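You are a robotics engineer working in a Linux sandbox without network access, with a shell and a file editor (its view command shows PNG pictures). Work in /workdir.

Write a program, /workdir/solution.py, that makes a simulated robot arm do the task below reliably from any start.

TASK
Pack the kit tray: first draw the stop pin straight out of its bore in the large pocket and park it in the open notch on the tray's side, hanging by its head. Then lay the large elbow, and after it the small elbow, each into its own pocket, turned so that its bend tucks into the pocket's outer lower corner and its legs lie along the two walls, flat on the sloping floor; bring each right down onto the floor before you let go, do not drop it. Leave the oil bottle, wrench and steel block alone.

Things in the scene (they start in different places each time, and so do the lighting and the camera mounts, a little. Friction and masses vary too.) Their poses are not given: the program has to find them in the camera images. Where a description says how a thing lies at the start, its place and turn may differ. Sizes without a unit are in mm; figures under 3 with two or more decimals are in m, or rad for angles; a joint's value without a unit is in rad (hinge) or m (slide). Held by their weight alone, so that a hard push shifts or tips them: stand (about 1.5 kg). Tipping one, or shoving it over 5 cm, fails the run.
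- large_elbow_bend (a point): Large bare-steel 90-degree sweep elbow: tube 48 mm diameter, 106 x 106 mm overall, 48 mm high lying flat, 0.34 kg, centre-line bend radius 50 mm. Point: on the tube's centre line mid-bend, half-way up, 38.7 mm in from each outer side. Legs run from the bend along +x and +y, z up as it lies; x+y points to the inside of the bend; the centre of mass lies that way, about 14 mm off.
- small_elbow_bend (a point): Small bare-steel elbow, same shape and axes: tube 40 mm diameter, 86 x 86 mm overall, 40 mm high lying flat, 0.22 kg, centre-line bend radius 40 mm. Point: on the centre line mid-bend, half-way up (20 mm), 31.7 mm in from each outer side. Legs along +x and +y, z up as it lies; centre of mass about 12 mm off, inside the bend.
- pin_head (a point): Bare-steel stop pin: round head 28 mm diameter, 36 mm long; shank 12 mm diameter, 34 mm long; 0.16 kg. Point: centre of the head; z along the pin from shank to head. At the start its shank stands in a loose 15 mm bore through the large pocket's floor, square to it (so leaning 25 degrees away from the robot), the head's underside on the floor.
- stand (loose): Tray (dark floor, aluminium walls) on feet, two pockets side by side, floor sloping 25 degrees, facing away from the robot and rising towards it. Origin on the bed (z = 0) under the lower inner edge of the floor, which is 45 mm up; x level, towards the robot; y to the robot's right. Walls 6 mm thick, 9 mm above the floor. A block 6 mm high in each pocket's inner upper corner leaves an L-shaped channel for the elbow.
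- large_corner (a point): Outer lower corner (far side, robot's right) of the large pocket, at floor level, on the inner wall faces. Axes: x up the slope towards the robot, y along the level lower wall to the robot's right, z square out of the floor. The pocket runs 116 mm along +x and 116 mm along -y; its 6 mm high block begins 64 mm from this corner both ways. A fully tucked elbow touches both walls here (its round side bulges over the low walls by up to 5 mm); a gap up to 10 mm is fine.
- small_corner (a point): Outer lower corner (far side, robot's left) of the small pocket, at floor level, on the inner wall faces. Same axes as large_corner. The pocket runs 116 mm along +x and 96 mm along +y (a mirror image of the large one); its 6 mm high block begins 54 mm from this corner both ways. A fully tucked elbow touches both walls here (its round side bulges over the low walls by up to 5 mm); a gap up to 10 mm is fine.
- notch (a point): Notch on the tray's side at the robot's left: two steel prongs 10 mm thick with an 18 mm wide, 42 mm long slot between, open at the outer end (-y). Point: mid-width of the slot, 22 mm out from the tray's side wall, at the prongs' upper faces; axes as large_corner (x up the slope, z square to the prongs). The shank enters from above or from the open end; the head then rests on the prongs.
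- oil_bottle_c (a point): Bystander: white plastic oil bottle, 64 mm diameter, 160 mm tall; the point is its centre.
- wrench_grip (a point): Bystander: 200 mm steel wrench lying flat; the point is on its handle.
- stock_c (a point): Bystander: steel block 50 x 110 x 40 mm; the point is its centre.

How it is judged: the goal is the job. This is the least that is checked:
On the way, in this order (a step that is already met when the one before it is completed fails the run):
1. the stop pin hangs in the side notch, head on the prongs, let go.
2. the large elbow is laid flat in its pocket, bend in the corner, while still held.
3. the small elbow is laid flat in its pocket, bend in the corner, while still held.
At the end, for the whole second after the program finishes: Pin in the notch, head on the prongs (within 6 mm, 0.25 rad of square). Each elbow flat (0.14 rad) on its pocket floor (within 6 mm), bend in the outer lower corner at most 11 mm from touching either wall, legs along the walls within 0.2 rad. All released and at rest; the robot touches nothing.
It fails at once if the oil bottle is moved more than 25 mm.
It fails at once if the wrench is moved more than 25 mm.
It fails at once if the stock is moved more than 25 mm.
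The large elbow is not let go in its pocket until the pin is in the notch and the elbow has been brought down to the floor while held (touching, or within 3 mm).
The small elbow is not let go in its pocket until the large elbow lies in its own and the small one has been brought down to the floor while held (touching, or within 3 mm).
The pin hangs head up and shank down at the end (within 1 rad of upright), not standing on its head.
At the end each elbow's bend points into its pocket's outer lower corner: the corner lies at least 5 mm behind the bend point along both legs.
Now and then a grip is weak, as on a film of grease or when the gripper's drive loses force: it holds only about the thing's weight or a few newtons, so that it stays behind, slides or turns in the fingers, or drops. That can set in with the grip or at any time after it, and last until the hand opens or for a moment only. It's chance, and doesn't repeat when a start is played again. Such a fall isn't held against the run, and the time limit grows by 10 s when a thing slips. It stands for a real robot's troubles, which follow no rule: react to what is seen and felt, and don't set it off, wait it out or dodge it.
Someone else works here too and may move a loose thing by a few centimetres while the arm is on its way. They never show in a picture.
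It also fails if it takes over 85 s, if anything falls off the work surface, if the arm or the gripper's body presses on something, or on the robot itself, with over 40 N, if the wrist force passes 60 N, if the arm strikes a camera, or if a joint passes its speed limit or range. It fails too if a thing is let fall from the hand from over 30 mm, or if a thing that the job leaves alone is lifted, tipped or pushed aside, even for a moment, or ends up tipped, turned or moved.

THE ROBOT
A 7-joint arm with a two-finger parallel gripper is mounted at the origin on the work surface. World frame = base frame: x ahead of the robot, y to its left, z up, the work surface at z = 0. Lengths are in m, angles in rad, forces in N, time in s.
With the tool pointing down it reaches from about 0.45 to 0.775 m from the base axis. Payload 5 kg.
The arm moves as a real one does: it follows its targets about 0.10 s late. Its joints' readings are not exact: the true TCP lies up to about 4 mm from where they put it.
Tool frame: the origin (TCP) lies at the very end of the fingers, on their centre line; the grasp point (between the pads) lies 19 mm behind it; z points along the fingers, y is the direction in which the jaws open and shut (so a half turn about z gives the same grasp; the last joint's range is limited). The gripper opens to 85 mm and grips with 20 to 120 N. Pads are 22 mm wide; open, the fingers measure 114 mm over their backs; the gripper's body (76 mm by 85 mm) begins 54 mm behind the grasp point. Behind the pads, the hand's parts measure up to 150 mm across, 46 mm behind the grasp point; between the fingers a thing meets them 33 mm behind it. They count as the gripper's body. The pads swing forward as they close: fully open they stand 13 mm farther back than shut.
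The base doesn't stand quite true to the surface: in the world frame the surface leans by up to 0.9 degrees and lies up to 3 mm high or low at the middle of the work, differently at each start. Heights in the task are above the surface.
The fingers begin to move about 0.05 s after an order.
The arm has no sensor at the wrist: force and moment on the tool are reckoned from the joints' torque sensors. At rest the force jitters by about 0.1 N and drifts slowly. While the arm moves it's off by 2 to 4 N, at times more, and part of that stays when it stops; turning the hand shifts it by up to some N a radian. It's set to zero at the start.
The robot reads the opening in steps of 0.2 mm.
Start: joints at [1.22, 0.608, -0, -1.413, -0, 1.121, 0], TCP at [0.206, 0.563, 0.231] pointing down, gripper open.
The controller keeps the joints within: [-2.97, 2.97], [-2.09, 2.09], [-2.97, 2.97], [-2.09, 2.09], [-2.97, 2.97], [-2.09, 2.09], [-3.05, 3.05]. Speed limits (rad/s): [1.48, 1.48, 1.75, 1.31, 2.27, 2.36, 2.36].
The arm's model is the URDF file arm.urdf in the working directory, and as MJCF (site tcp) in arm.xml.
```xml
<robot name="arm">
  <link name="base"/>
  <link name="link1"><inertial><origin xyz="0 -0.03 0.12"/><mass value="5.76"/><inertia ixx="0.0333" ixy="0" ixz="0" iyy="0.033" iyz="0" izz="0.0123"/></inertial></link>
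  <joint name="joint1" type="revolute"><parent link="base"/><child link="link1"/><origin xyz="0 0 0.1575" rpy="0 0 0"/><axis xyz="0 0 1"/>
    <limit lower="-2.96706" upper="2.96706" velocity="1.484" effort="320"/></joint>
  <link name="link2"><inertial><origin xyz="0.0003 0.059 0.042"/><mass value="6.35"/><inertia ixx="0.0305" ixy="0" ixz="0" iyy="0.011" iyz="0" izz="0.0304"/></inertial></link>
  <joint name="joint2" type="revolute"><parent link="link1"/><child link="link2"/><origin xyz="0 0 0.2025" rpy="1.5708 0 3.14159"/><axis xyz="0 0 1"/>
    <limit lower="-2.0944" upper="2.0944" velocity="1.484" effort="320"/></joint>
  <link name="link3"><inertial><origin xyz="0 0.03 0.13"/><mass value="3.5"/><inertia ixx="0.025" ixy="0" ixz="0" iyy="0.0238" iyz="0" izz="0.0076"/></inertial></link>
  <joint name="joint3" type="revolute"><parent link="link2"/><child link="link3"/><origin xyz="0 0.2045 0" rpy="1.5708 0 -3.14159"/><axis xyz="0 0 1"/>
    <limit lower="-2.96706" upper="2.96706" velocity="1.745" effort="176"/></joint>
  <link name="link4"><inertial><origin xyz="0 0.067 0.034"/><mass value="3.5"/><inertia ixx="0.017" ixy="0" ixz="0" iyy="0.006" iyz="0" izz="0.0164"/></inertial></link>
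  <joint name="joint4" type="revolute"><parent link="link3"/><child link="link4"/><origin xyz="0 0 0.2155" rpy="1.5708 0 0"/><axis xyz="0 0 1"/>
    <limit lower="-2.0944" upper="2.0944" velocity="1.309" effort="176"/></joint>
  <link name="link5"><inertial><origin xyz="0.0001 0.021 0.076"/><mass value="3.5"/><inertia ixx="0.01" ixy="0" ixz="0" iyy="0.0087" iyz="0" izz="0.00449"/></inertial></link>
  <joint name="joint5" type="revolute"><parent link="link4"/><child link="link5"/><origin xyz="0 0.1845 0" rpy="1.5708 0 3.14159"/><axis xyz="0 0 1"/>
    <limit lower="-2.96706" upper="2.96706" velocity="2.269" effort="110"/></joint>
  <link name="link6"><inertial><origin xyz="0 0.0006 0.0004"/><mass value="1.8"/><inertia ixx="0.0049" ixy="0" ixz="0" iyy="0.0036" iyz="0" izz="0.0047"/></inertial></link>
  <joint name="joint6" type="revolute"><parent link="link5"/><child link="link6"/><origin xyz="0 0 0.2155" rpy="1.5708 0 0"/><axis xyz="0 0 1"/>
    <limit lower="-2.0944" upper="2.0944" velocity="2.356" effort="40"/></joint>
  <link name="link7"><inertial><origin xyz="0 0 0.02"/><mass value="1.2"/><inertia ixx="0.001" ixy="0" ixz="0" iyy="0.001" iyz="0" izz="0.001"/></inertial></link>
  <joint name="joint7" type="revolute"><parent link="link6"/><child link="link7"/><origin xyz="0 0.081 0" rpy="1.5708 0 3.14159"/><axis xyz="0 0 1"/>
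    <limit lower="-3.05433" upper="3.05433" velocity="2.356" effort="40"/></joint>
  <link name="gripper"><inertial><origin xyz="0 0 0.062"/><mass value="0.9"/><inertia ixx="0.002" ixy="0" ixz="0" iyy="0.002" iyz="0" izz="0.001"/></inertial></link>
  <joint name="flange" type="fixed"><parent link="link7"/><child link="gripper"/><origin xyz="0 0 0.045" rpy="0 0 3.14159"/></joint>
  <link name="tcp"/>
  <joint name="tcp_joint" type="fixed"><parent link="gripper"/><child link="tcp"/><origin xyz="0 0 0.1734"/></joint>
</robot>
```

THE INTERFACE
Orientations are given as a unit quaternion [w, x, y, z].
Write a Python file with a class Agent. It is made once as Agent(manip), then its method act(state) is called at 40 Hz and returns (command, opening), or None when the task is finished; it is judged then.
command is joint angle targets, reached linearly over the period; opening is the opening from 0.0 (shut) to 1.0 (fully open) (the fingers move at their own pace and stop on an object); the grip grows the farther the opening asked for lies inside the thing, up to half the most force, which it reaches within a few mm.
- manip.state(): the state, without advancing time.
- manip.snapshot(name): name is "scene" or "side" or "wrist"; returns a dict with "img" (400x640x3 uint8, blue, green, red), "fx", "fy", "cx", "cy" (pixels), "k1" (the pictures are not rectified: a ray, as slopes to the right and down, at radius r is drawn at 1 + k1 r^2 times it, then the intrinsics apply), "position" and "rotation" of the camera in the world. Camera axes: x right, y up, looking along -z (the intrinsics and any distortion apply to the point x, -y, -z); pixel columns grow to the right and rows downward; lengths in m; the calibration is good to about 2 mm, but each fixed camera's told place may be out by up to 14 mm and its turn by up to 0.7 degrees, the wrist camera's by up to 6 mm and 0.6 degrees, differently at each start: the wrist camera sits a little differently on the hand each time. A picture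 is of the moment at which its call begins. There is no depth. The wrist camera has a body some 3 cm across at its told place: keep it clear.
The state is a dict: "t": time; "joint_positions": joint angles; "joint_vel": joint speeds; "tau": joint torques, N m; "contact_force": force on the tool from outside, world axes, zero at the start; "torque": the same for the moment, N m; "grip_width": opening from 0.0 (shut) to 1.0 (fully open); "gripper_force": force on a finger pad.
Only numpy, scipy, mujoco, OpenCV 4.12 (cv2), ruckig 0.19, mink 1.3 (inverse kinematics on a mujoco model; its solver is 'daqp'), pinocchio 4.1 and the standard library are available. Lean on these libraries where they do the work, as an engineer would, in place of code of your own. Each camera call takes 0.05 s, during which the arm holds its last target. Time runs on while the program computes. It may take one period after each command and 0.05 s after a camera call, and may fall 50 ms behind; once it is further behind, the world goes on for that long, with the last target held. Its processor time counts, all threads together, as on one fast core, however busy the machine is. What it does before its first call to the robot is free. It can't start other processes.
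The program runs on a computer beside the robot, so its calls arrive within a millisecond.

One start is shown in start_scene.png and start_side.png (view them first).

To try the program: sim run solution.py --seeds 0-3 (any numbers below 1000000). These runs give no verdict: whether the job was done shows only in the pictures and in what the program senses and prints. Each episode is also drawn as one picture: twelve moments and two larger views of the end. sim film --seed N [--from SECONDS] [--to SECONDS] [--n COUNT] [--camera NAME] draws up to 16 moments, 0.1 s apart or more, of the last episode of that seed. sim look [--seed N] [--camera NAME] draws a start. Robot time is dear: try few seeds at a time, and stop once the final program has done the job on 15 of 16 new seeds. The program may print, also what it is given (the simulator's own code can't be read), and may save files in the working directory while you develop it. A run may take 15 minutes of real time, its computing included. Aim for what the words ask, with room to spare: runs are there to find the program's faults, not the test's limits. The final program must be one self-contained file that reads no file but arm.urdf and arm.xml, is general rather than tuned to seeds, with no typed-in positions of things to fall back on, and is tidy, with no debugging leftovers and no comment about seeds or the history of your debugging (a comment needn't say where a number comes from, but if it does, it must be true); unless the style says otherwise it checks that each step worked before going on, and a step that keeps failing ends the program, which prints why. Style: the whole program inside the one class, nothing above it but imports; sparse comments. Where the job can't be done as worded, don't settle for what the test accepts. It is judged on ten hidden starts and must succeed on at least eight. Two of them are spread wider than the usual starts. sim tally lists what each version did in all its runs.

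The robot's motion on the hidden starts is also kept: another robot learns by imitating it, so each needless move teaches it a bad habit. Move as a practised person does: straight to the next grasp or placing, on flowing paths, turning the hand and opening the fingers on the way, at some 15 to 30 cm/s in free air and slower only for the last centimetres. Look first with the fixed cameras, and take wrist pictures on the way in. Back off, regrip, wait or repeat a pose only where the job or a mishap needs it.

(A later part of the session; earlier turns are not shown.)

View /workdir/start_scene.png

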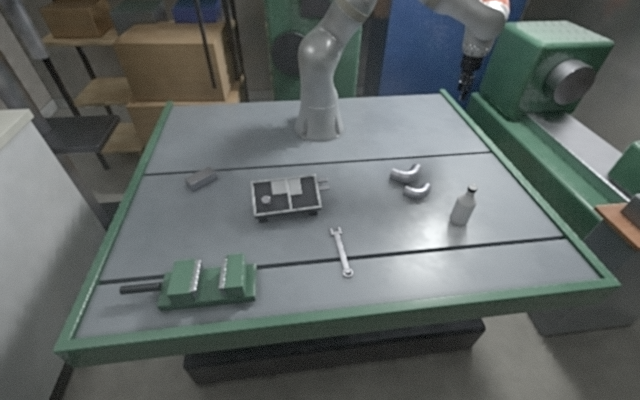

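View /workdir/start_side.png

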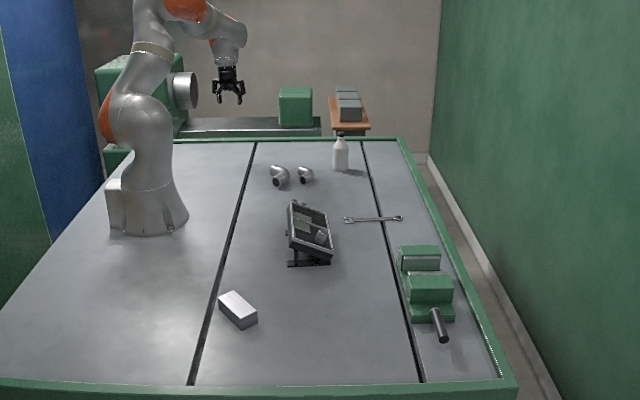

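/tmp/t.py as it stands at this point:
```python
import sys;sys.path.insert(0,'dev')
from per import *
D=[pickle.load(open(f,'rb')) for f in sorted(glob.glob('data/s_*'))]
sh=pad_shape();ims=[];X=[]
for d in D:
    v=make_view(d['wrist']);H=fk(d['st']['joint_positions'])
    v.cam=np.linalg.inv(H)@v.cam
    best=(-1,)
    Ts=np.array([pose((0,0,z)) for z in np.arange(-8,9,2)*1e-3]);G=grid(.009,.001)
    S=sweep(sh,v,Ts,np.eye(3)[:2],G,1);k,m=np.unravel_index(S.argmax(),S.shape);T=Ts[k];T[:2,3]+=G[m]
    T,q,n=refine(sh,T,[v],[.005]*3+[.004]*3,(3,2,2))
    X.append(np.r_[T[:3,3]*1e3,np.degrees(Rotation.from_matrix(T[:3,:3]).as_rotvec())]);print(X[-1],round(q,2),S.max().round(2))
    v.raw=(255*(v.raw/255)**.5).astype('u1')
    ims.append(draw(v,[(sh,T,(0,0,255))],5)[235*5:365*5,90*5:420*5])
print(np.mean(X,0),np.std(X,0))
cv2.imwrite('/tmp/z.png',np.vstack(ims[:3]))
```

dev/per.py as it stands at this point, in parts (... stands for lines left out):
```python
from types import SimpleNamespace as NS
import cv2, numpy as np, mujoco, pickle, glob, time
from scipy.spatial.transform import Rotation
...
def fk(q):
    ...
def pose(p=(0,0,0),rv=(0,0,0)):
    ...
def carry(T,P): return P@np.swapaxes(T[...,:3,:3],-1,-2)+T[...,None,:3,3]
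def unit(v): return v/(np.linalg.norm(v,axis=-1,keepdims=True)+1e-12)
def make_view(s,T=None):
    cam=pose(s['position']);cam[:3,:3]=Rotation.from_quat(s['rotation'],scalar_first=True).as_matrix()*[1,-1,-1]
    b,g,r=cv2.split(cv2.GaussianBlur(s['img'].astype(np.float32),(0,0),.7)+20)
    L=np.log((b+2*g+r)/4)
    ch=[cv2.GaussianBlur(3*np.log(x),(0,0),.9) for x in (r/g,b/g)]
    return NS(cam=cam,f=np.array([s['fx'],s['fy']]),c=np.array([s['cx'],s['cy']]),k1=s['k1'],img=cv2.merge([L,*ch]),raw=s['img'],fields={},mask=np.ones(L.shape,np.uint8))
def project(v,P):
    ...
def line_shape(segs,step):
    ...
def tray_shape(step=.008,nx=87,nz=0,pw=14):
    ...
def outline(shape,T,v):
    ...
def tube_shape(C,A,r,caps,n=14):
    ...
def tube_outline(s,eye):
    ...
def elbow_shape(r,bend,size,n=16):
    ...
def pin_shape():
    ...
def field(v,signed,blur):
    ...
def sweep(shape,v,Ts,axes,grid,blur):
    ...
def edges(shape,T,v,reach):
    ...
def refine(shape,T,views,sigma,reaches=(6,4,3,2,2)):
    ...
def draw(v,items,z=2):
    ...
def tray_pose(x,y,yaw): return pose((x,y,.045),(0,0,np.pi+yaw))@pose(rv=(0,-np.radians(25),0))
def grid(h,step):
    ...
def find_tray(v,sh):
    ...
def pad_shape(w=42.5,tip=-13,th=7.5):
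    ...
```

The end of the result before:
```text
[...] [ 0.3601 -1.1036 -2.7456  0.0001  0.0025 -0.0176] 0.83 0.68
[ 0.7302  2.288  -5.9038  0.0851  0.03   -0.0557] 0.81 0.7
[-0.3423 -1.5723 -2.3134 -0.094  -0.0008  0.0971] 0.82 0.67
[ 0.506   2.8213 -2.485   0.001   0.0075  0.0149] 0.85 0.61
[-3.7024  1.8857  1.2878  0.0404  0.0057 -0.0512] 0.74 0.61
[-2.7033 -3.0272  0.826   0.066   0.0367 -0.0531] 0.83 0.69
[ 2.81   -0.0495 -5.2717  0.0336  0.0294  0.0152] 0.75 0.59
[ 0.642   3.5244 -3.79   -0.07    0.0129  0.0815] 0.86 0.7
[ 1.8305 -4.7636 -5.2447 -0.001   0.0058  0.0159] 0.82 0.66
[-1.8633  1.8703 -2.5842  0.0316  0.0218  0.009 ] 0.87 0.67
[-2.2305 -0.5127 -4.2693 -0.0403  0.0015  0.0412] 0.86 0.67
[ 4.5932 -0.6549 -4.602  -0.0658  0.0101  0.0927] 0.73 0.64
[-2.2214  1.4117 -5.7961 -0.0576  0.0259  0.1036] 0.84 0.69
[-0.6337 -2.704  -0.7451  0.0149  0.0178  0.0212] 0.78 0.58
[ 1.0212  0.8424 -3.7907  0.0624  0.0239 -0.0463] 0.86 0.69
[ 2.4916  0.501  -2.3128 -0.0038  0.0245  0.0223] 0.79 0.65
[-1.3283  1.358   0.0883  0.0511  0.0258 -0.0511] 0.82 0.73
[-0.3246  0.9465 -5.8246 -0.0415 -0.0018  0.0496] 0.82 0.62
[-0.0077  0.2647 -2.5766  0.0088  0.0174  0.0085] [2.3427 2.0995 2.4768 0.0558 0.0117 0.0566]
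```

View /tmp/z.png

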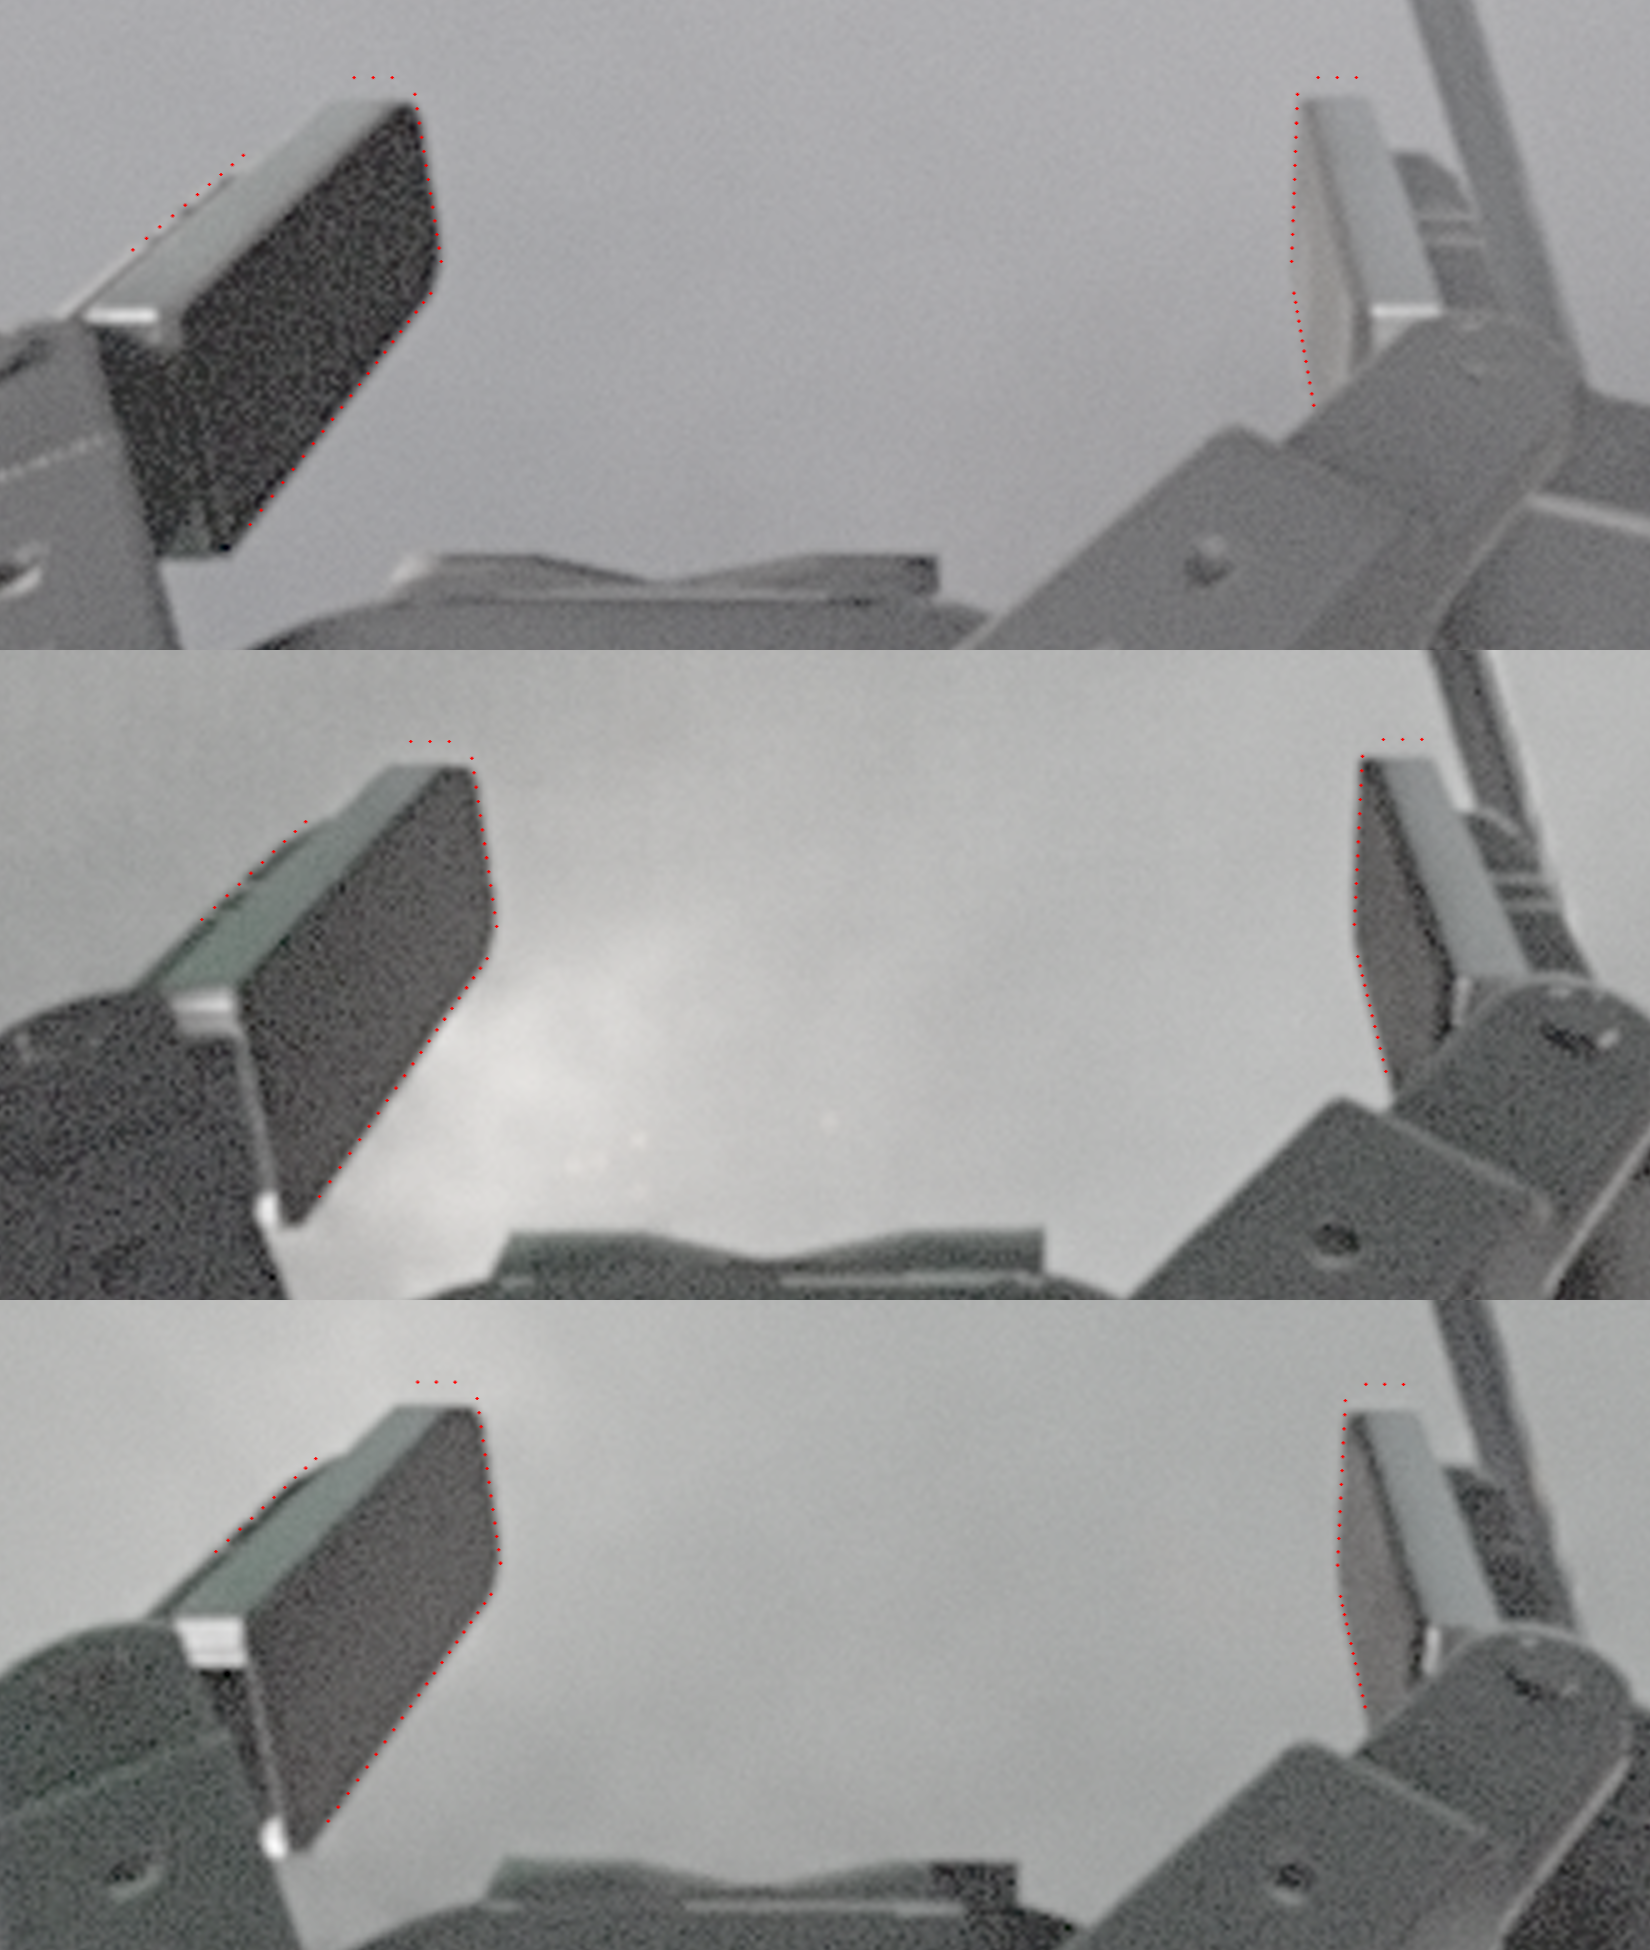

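```bash
cd /workdir; python - <<'E'
s=open('dev/per.py').read()
s=s.replace("""    L=np.log((b+2*g+r)/4)
    ch=[cv2.GaussianBlur(3*np.log(x),(0,0),.9) for x in (r/g,b/g)]""","""    L=(b+2*g+r)/4;k=1/cv2.blur(L,(41,41));L=L*k
    ch=[cv2.GaussianBlur(3*x*k,(0,0),.9) for x in (r-g,b-g)]""")
open('dev/per.py','w').write(s)
E
sed -i 's/(3,2,2))/(5,4,3,3))/' /tmp/t.py; python /tmp/t.py | tail -4
```

View /tmp/z.png

```text
[ 2.2681  0.5182 -1.9783 -0.025   0.0033  0.0182] 0.83 0.59
[-1.7671  1.2591  0.7491  0.0567  0.0179 -0.0688] 0.87 0.67
[-0.4657  0.9584 -5.526  -0.0611 -0.031   0.0441] 0.84 0.55
[-0.2646  0.2139 -2.1578  0.0098  0.004  -0.0066] [2.2837 2.1047 2.5136 0.0636 0.0168 0.0678]
```

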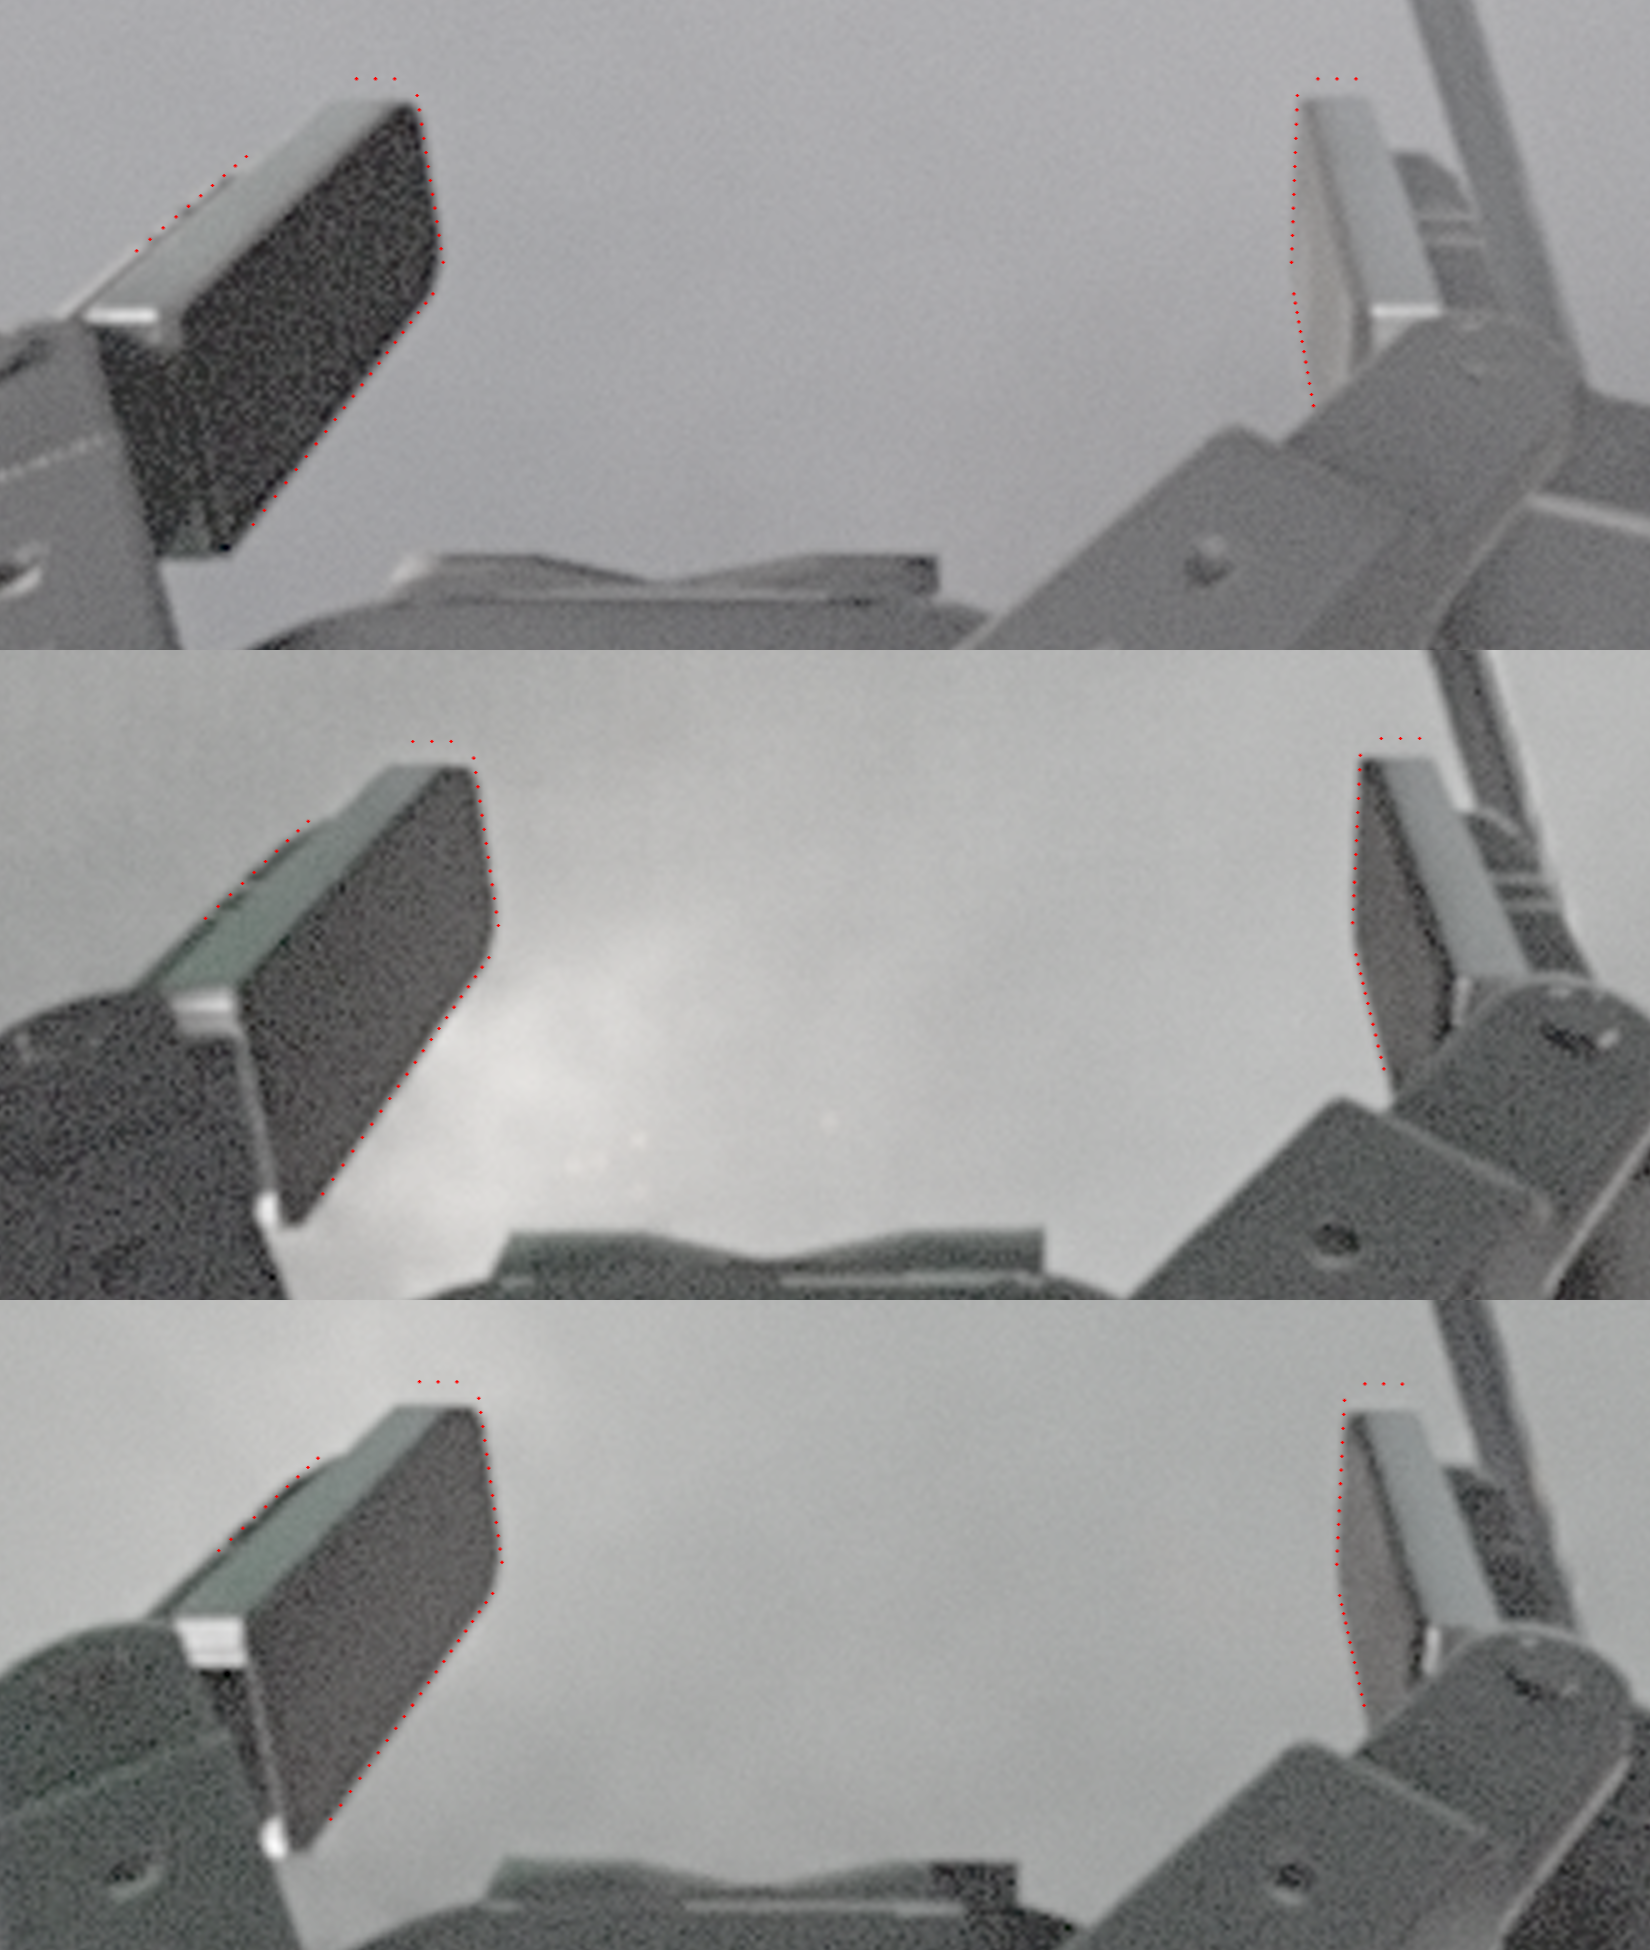

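```bash
cd /workdir; cat >> dev/per.py <<'E'
def pad_shape(w=42.5,tip=-14,th=7.):
    L=[((11,-w-th,tip-10),(11,-w-th,tip-4)),((9,-w-th+1,tip),(9,-w-1,tip)),((7,-w,tip),(-8,-w,tip)),((-10.5,-w,tip-4),(-10.5,-w,tip-34)),
       ((-10.5,w,tip-18),(-10.5,w,tip-4)),((-8,w,tip),(7,w,tip)),((9,w+1,tip),(9,w+th-1,tip))][1:]
    s=line_shape([(b,a) for a,b in L],.001);return s
def calib(v,H):
    cam=v.cam;v.cam=np.linalg.inv(H)@cam;sh=pad_shape()
    Ts=np.array([pose((0,0,z)) for z in np.arange(-8,9,2)*1e-3]);G=grid(.009,.001)
    S=sweep(sh,v,Ts,np.eye(3)[:2],G,1);k,m=np.unravel_index(S.argmax(),S.shape);T=Ts[k];T[:2,3]+=G[m]
    T,q,n=refine(sh,T,[v],[.005]*3+[.001]*3,(3,2,2));v.cam=cam;return T,q
E
cat > /tmp/t.py <<'E'
import sys;sys.path.insert(0,'dev')
from per import *
from scipy.optimize import least_squares
D=[pickle.load(open(f,'rb')) for f in sorted(glob.glob('data/s_*'))]
X=np.array([np.r_[T[:3,3]*1e3,q] for T,q in (calib(make_view(d['wrist']),fk(d['st']['joint_positions'])) for d in D)]);print(X.mean(0),X.std(0),X.min(0))
ims=[]
for f,T0 in zip(sorted(glob.glob('data/v_*')),(tray_pose(.626,-.217,.21),tray_pose(.584,-.251,-.21))):
    l,p=pickle.load(open(f,'rb'));V=[make_view(s) for s in p];H=[fk(s['st']['joint_positions']) for s in p]
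    for i in (0,2,4,8,12): T,q=calib(V[i],H[i]);print('pad',T[:3,3]*1e3,q)
    C,_=calib(V[0],H[0]);sh=tray_shape(.004)
    if len(ims): T0=tray_pose(.6647,-.1596,-.16)
    E=[]
    for i in range(3,12):
        v=V[i];v.mask[250:]=0;c0=v.cam.copy();v.cam=H[i]@np.linalg.inv(C)@np.linalg.inv(H[i])@v.cam
        G=grid(.04,.003);Ts=np.array([pose(T0[:3,3],(0,0,a))@pose(-T0[:3,3])@T0 for a in np.arange(-.1,.11,.025)])
        S=sweep(sh,v,Ts,np.eye(3)[:2],G,1.5);k,m=np.unravel_index(S.argmax(),S.shape);T=Ts[k];T[:2,3]+=G[m]
        T,q,n=refine(sh,T,[v],[.02,.02,.005,.02,.02,.1])
        print(i,T[:3,3]*1e3,Rotation.from_matrix(T[:3,:3]).as_euler('xyz',degrees=True),round(q,2),n,S.max().round(2))
        if q>.6 and n>100:E.append((i,c0,edges(sh,T,v,2),np.linalg.inv(T),T))
        if i in(4,6,8):
            g=np.stack(np.meshgrid(np.arange(-175,125,.5),np.arange(-15,135,.5)),-1)*1e-3
            P=np.stack([g[...,1],g[...,0],0*g[...,0]+.009],-1)
            im=cv2.remap(v.raw,project(v,carry(T,P)).astype('f4'),None,cv2.INTER_CUBIC);ims.append(im)
    Tm=E[0][4]
    def res(x):
        r=[]
        for i,c0,(W,uv,n,d,w),Ti,_ in E:
            v=V[i];v.cam=H[i]@np.linalg.inv(pose(x[:3],x[3:6]))@np.linalg.inv(H[i])@c0
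            r.append(w*(((project(v,carry(Tm@pose(x[6:9],x[9:])@Ti,W))-uv)*n).sum(1)-d))
        return np.concatenate(r)
    r=least_squares(res,np.zeros(12),loss='cauchy',f_scale=.5,x_scale=.001);print('BA',r.x[:3]*1e3,np.degrees(r.x[3:6]),np.median(abs(r.fun)))
cv2.imwrite('/tmp/z.png',np.hstack([np.vstack(ims[:3]),np.vstack(ims[3:])]))
E
python /tmp/t.py
```

View /tmp/z.png

```text
[-0.7993  0.2107 -1.0568  0.9487] [2.3503 2.1057 2.4984 0.0285] [-4.5676 -4.8746 -4.4227  0.8899]
pad [-2.6719 -3.647  -0.8629] 0.8940443587202235
pad [-2.4732 -3.5131 -1.0666] 0.9443079537626324
pad [-1.6969 -2.8396 -2.3924] 0.7435488640173349
pad [-2.4339 -3.4178 -1.3297] 0.8530092832013454
pad [-2.5954 -3.5754 -1.0787] 0.793922001447505
3 [ 611.4933 -219.1494   43.3699] [  -0.3081  -25.2564 -169.0614] 0.86 109 0.17
4 [ 614.0189 -219.0764   45.3877] [   0.0356  -25.0249 -169.0076] 0.88 381 0.55
5 [ 613.3999 -218.8448   44.8148] [  -0.0908  -25.2824 -169.0333] 0.88 321 0.46
6 [ 613.2827 -218.8064   45.6182] [   0.4919  -24.8143 -168.9479] 0.88 177 0.27
7 [ 613.1048 -219.2216   44.8297] [   0.2524  -25.1839 -169.0213] 0.89 183 0.29
8 [ 614.0273 -219.9509   44.6507] [  -0.2117  -25.0074 -169.0217] 0.88 200 0.32
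9 [ 613.9501 -219.1244   44.7866] [   0.1385  -24.9096 -169.0143] 0.89 345 0.5
10 [ 614.0112 -219.4943   43.1673] [   0.1254  -25.3249 -169.0709] 0.88 109 0.13
11 [ 612.5763 -219.3433   43.7315] [  -0.3048  -25.1605 -168.9606] 0.96 113 0.16
BA [-2.8738 -3.873  -1.2517] [ 0.2135 -0.1881  0.4657] 0.18797676830205265
pad [-4.1524  1.2042  1.1501] 0.9531107139962631
pad [-4.0743  1.2158  1.0698] 0.9479065370358859
pad [-4.025   1.2643  0.9375] 0.9526918450299299
pad [-4.0035  1.231   0.993 ] 0.8725558489722127
pad [-4.0511  1.2751  1.0157] 0.9346294411784987
3 [ 654.165  -178.4582   44.5742] [  0.1855 -24.677  168.4939] 0.81 215 0.32
4 [ 657.2644 -176.2455   44.0361] [  0.0491 -24.7514 168.6861] 0.9 395 0.47
5 [ 656.9137 -174.8952   44.8359] [ -0.3696 -24.8843 168.8   ] 0.89 395 0.51
6 [ 655.6725 -175.9117   45.2472] [  0.2419 -24.931  168.6055] 0.91 295 0.45
7 [ 657.0726 -176.8523   44.1328] [ -0.0139 -24.7937 168.7842] 0.84 307 0.41
8 [ 658.4374 -176.5846   43.6978] [ -0.4301 -25.3261 168.8311] 0.92 292 0.39
9 [ 656.614  -176.3534   44.008 ] [  0.0734 -24.6963 168.1401] 0.88 395 0.53
10 [ 656.2931 -175.0402   42.9167] [  0.0471 -25.0334 168.4727] 0.79 166 0.23
11 [ 655.9388 -174.8571   44.0326] [ -0.5449 -25.0529 168.8406] 0.79 238 0.37
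BA [-3.6116  0.7414  1.991 ] [-0.3596 -0.8279  0.8784] 0.37767332861191166
```

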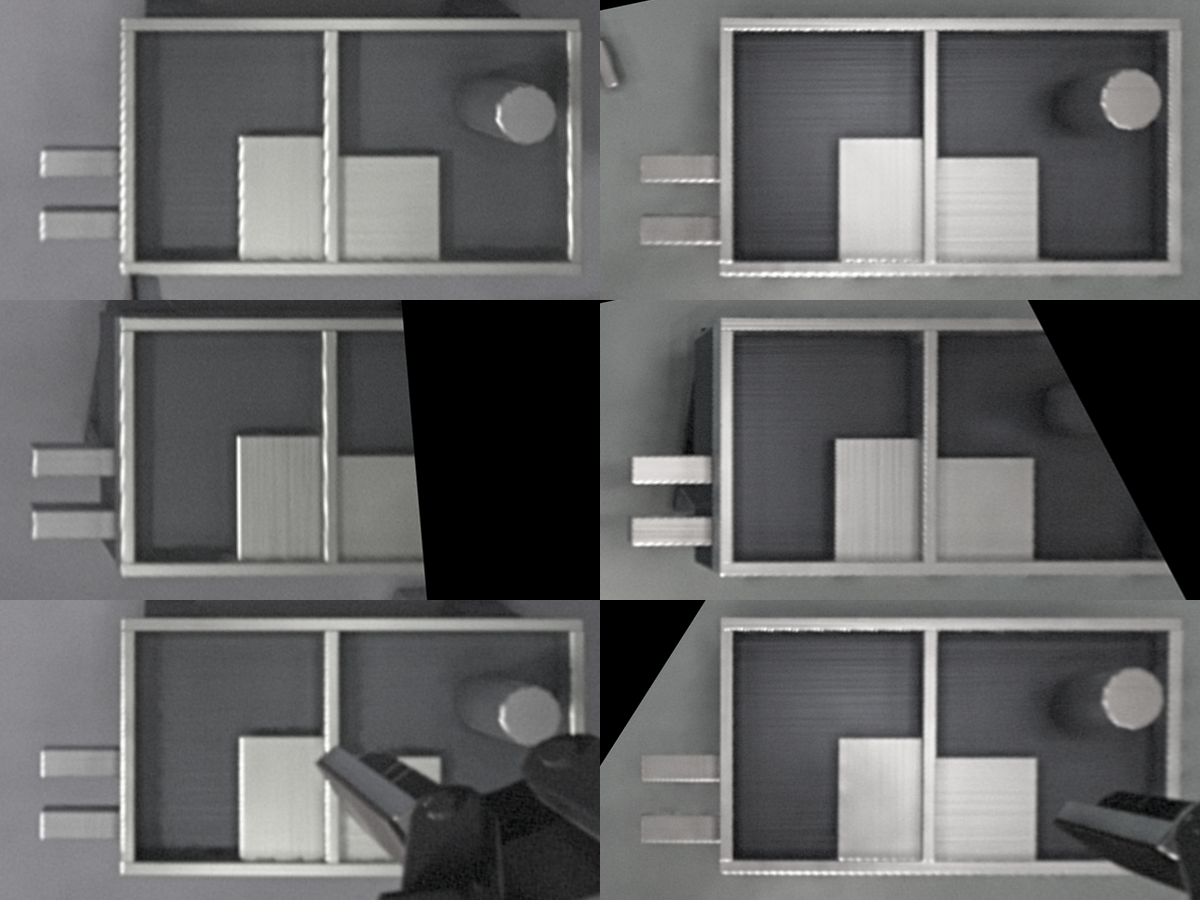

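```bash
cd /workdir; cat >> /tmp/t.py <<'E'
    
E
python - <<'E'
s=open('/tmp/t.py').read()
s=s.replace("cv2.imwrite('/tmp/z.png'","""    VV=[]
    for i,c0,_,Ti,_ in E:
        V[i].cam=Ti@H[i]@np.linalg.inv(C)@np.linalg.inv(H[i])@c0;VV.append(V[i])
    for x0 in (65,77,95,107):
        sh=line_shape([((x0,-150,0),(x0,-120,0))[::1 if x0 in(65,95) else -1]],.001)
        T,q,n=refine(sh,pose(),VV,[.01,1e-5,.01,1e-5,1e-5,1e-5],(5,4,3,2,2));print('prong',x0+T[0,3]*1e3,T[2,3]*1e3,q)
    sh=line_shape([((105,-157,0),(97,-157,0)),((75,-157,0),(67,-157,0))],.001)
    T,q,n=refine(sh,pose(),VV,[1e-5,.01,.01,1e-5,1e-5,1e-5],(5,4,3,2,2));print('end',T[:3,3]*1e3,q)
    sh=pin_shape()
    for v in VV:
        G=grid(.02,.001);S=sweep(sh,v,pose((.035,.075,.018))[None],np.eye(3)[:2],G,1);T=pose((.035,.075,.018));T[:2,3]+=G[S.argmax()]
        T,q,n=refine(sh,T,[v],[.01,.01,1e-4,.001,.001,.001],(3,2,2));print('pin',T[:3,3]*1e3,q,n,S.max())
cv2.imwrite('/tmp/z.png'""")
open('/tmp/t2.py','w').write(s)
E
python /tmp/t2.py | grep -E "^(prong|end|pin|BA)"
cat >> dev/per.py <<'E'
def scan(sh,v,xs,ys,h,step,yaws,blur):
    G=grid(h,step);R=np.array([pose((0,0,sh.h),(0,0,a)) for a in yaws]);out=[]
    for x in xs:
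        for y in ys:
            Ts=R.copy();Ts[:,:2,3]=x,y
            S=sweep(sh,v,Ts,np.eye(3)[:2],G,blur);k,m=np.unravel_index(S.argmax(),S.shape)
            T=Ts[k];T[:2,3]+=G[m];out.append((S[k,m],T))
    return sorted(out,key=lambda a:-a[0])
E
cat > /tmp/t.py <<'E'
import sys;sys.path.insert(0,'dev')
from per import *
D=[pickle.load(open(f,'rb')) for f in sorted(glob.glob('data/s_*'))]
SH=elbow_shape(.024,.05,.106),elbow_shape(.02,.04,.086);ims=[]
for d in D:
    v=make_view(d['scene']);t=time.time();it=[];txt=''
    for sh,col in zip(SH,((0,0,255),(0,255,0))):
        o=scan(sh,v,np.arange(.35,.8,.08),np.arange(0,.6,.08),.04,.004,np.arange(36)*np.pi/18,.6)
        it.append((sh,o[0][1],col));T=o[0][1]
        txt+=f' | {T[:2,3].round(3)} {np.degrees(np.arctan2(T[1,1],T[0,1]))%360:.0f} {np.array([a[0] for a in o[:5]]).round(2)}'
    print(round(time.time()-t,2),txt)
    u=project(v,np.array([.55,.25,0])).astype(int);ims.append(draw(v,it,2)[2*(u[1]-55):2*(u[1]+55),2*(u[0]-90):2*(u[0]+90)])
cv2.imwrite('/tmp/z.png',np.vstack([np.hstack(ims[i*4:i*4+4]) for i in range(6)]))
E
python /tmp/t.py
```

View /tmp/z.png

```text
BA [-2.8738 -3.873  -1.2517] [ 0.2135 -0.1881  0.4657] 0.18797676830205265
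prong 62.95963255368373 -0.5368745583806999 0.9441329609307274
prong 75.53793397777336 -0.2167619040829204 0.8714601633991338
prong 94.89346878034681 -1.3077618868732266 0.9051340963389698
prong 107.61409897433064 -0.4697088133343686 0.8617868774766424
end [ 0.     -0.2682 -0.2064] 0.9274596133957598
pin [42.5 56.5 18. ] 0 0 0.0082894005
pin [36.884  68.9092 17.9989] 0.474638165181786 46 0.48822057
pin [36.8635 69.308  17.9987] 0.5116154544636443 47 0.48676682
pin [54.5 56.5 18. ] 0 0 0.020995026
pin [37.9304 69.7569 18.0006] 0.4358031568583026 32 0.2062222
pin [13.7462 54.7464 17.9999] 0.3328492583332635 13 0.070053786
pin [36.9468 69.0947 17.9989] 0.421103216657578 44 0.5149802
pin [15.5 55.5 18. ] 0 0 0.0
pin [15.5 55.5 18. ] 0 0 0.0
BA [-3.6116  0.7414  1.991 ] [-0.3596 -0.8279  0.8784] 0.37767332861191166
prong 62.63395452473113 1.528864620651037 0.8150447922358532
prong 76.63735669668388 0.5436712996860251 0.8798988645076202
prong 94.39937983429229 1.5198826908884226 0.7827135298050275
prong 108.91848141725407 0.5734779158041439 0.8384679378820337
end [-0.      0.2422 -0.5015] 0.7343857002748011
pin [48.3811 55.2726 18.    ] 0.28655177343827853 17 0.07091102
pin [36.9492 69.263  17.9994] 0.43334063916960924 46 0.48482162
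pin [37.2979 69.3849 17.9988] 0.45872999083465515 47 0.40577298
pin [40.0887 58.969  17.9998] 0.3268606729702452 22 0.08782308
pin [37.1508 69.2028 17.9989] 0.5060668173448855 49 0.38046998
pin [38.7067 69.9831 18.0006] 0.44604346654709 31 0.28656304
pin [37.3048 69.0685 17.9995] 0.4586690300593403 46 0.5084057
pin [15.5 55.5 18. ] 0 0 0.0
pin [46.7242 56.571  18.    ] 0.414251461856369 4 0.05042483
1.08  | [0.72 0.07] 170 [0.54 0.5  0.44 0.4  0.4 ] | [0.708 0.058] 150 [0.59 0.57 0.41 0.4  0.4 ]
1.12  | [0.532 0.398] 70 [0.45 0.44 0.4  0.39 0.39] | [0.62  0.154] 170 [0.51 0.44 0.38 0.36 0.36]
1.15  | [0.652 0.23 ] 240 [0.45 0.41 0.4  0.4  0.36] | [0.5   0.334] 140 [0.52 0.48 0.47 0.47 0.4 ]
1.14  | [0.536 0.334] 140 [0.56 0.49 0.48 0.44 0.39] | [0.652 0.11 ] 290 [0.6  0.55 0.51 0.47 0.44]
1.2  | [0.436 0.398] 100 [0.45 0.44 0.36 0.35 0.34] | [0.472 0.378] 120 [0.58 0.56 0.43 0.39 0.39]
1.25  | [0.584 0.082] 140 [0.42 0.42 0.41 0.4  0.35] | [0.604 0.098] 150 [0.52 0.48 0.47 0.45 0.41]
1.29  | [0.696 0.206] 120 [0.43 0.4  0.4  0.39 0.36] | [0.716 0.21 ] 130 [0.55 0.54 0.48 0.46 0.44]
1.3  | [0.432 0.414] 150 [0.49 0.47 0.46 0.43 0.41] | [0.392 0.434] 170 [0.6  0.58 0.55 0.53 0.49]
1.23  | [ 0.508 -0.038] 230 [0.61 0.45 0.38 0.34 0.33] | [ 0.504 -0.038] 230 [0.53 0.45 0.44 0.41 0.39]
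1.28  | [ 0.432 -0.014] 230 [0.61 0.43 0.39 0.37 0.37] | [ 0.428 -0.018] 230 [0.57 0.44 0.41 0.4  0.39]
1.29  | [0.544 0.078] 140 [0.5  0.46 0.4  0.38 0.36] | [0.544 0.086] 140 [0.62 0.58 0.44 0.43 0.42]
1.34  | [0.684 0.258] 120 [0.53 0.45 0.4  0.39 0.38] | [0.712 0.27 ] 150 [0.53 0.52 0.52 0.44 0.42]
1.27  | [0.696 0.21 ] 150 [0.59 0.56 0.53 0.52 0.41] | [0.692 0.226] 150 [0.51 0.5  0.49 0.46 0.41]
1.24  | [0.676 0.194] 170 [0.59 0.56 0.47 0.44 0.43] | [0.672 0.182] 160 [0.58 0.51 0.5  0.44 0.43]
1.25  | [0.592 0.194] 170 [0.66 0.56 0.41 0.4  0.39] | [0.592 0.174] 160 [0.68 0.51 0.45 0.45 0.45]
1.27  | [0.644 0.218] 70 [0.53 0.48 0.44 0.39 0.38] | [0.44  0.262] 190 [0.47 0.4  0.37 0.36 0.35]
1.26  | [0.628 0.214] 130 [0.62 0.61 0.58 0.45 0.44] | [0.448 0.01 ] 220 [0.59 0.57 0.52 0.44 0.43]
1.23  | [0.616 0.102] 150 [0.59 0.53 0.5  0.49 0.48] | [0.464 0.374] 160 [0.64 0.54 0.5  0.49 0.47]
1.25  | [0.424 0.198] 140 [0.62 0.61 0.52 0.41 0.38] | [0.428 0.21 ] 140 [0.66 0.52 0.45 0.42 0.42]
1.23  | [0.552 0.106] 140 [0.53 0.51 0.41 0.39 0.38] | [0.592 0.106] 150 [0.56 0.5  0.48 0.48 0.47]
1.29  | [0.676 0.11 ] 250 [0.45 0.42 0.42 0.41 0.39] | [0.672 0.094] 260 [0.53 0.51 0.5  0.47 0.39]
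1.22  | [0.344 0.23 ] 150 [0.47 0.45 0.45 0.41 0.38] | [0.34  0.226] 160 [0.55 0.5  0.47 0.46 0.45]
1.27  | [0.652 0.154] 70 [0.39 0.36 0.35 0.34 0.34] | [0.696 0.422] 100 [0.45 0.45 0.38 0.38 0.38]
1.29  | [0.684 0.222] 120 [0.48 0.45 0.35 0.35 0.35] | [0.712 0.226] 140 [0.56 0.52 0.44 0.43 0.41]
```

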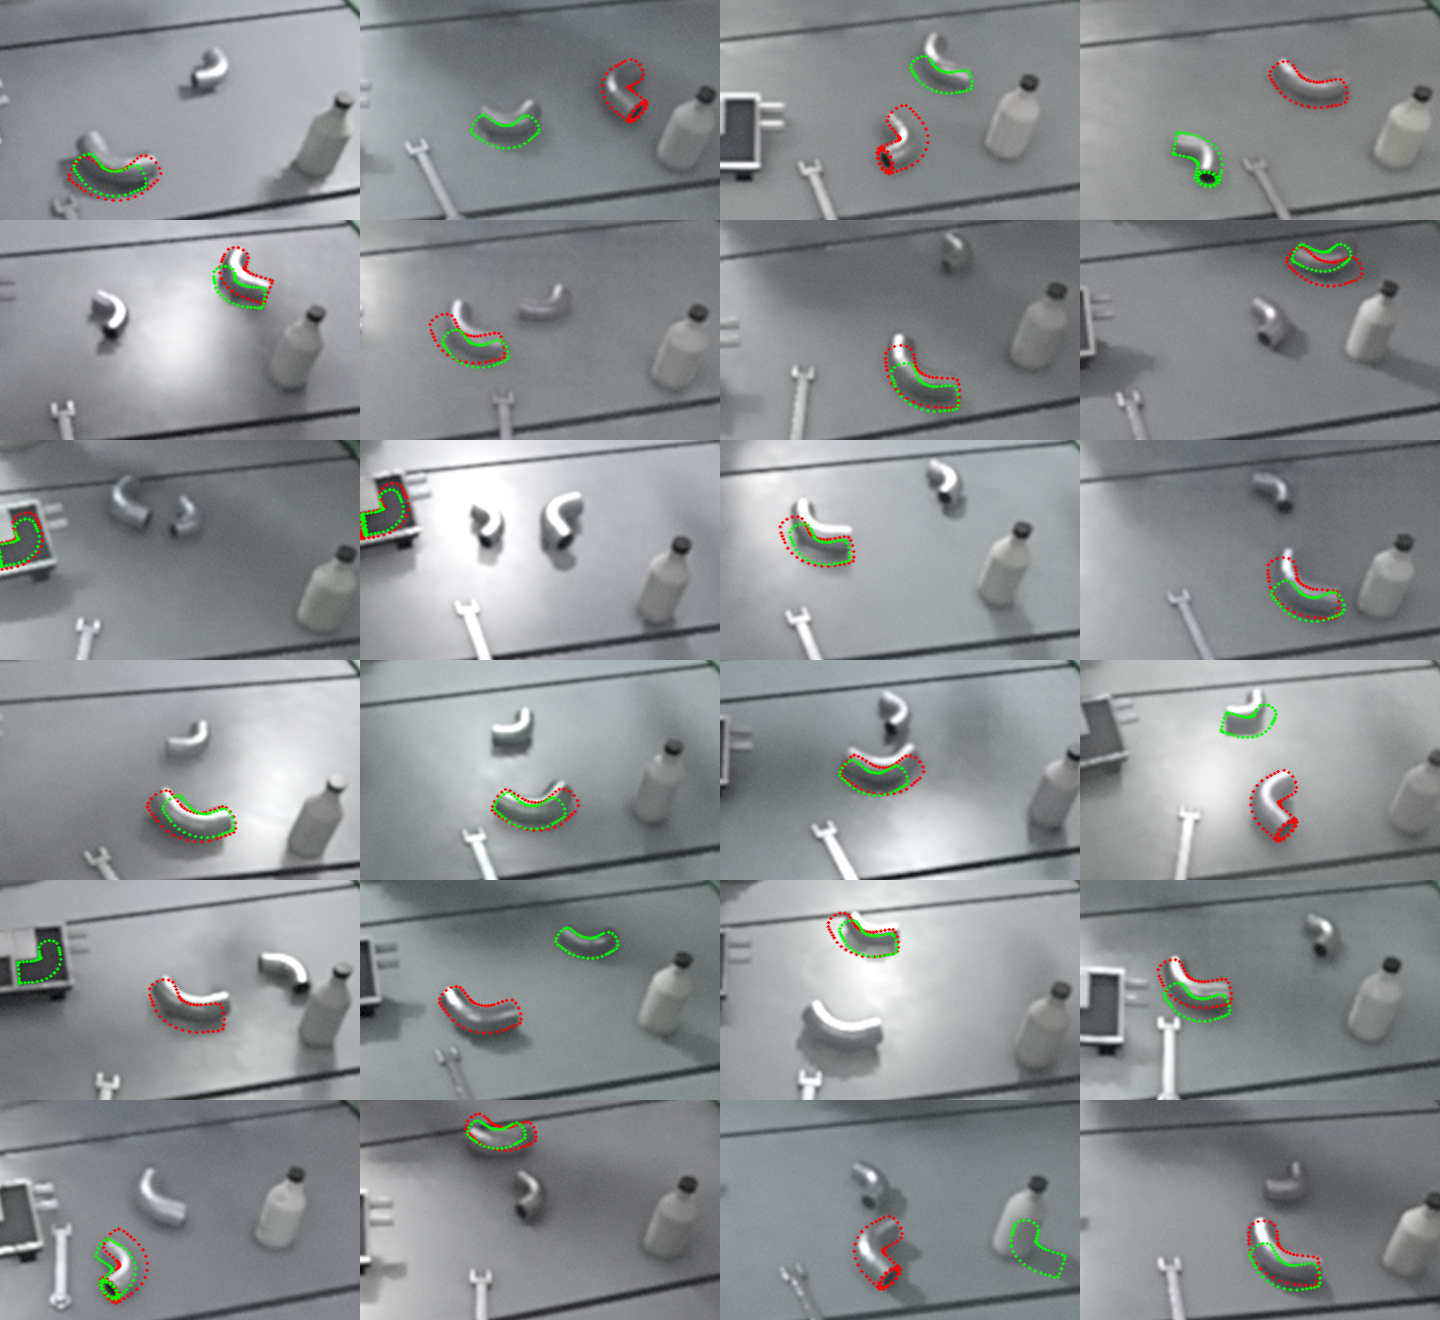

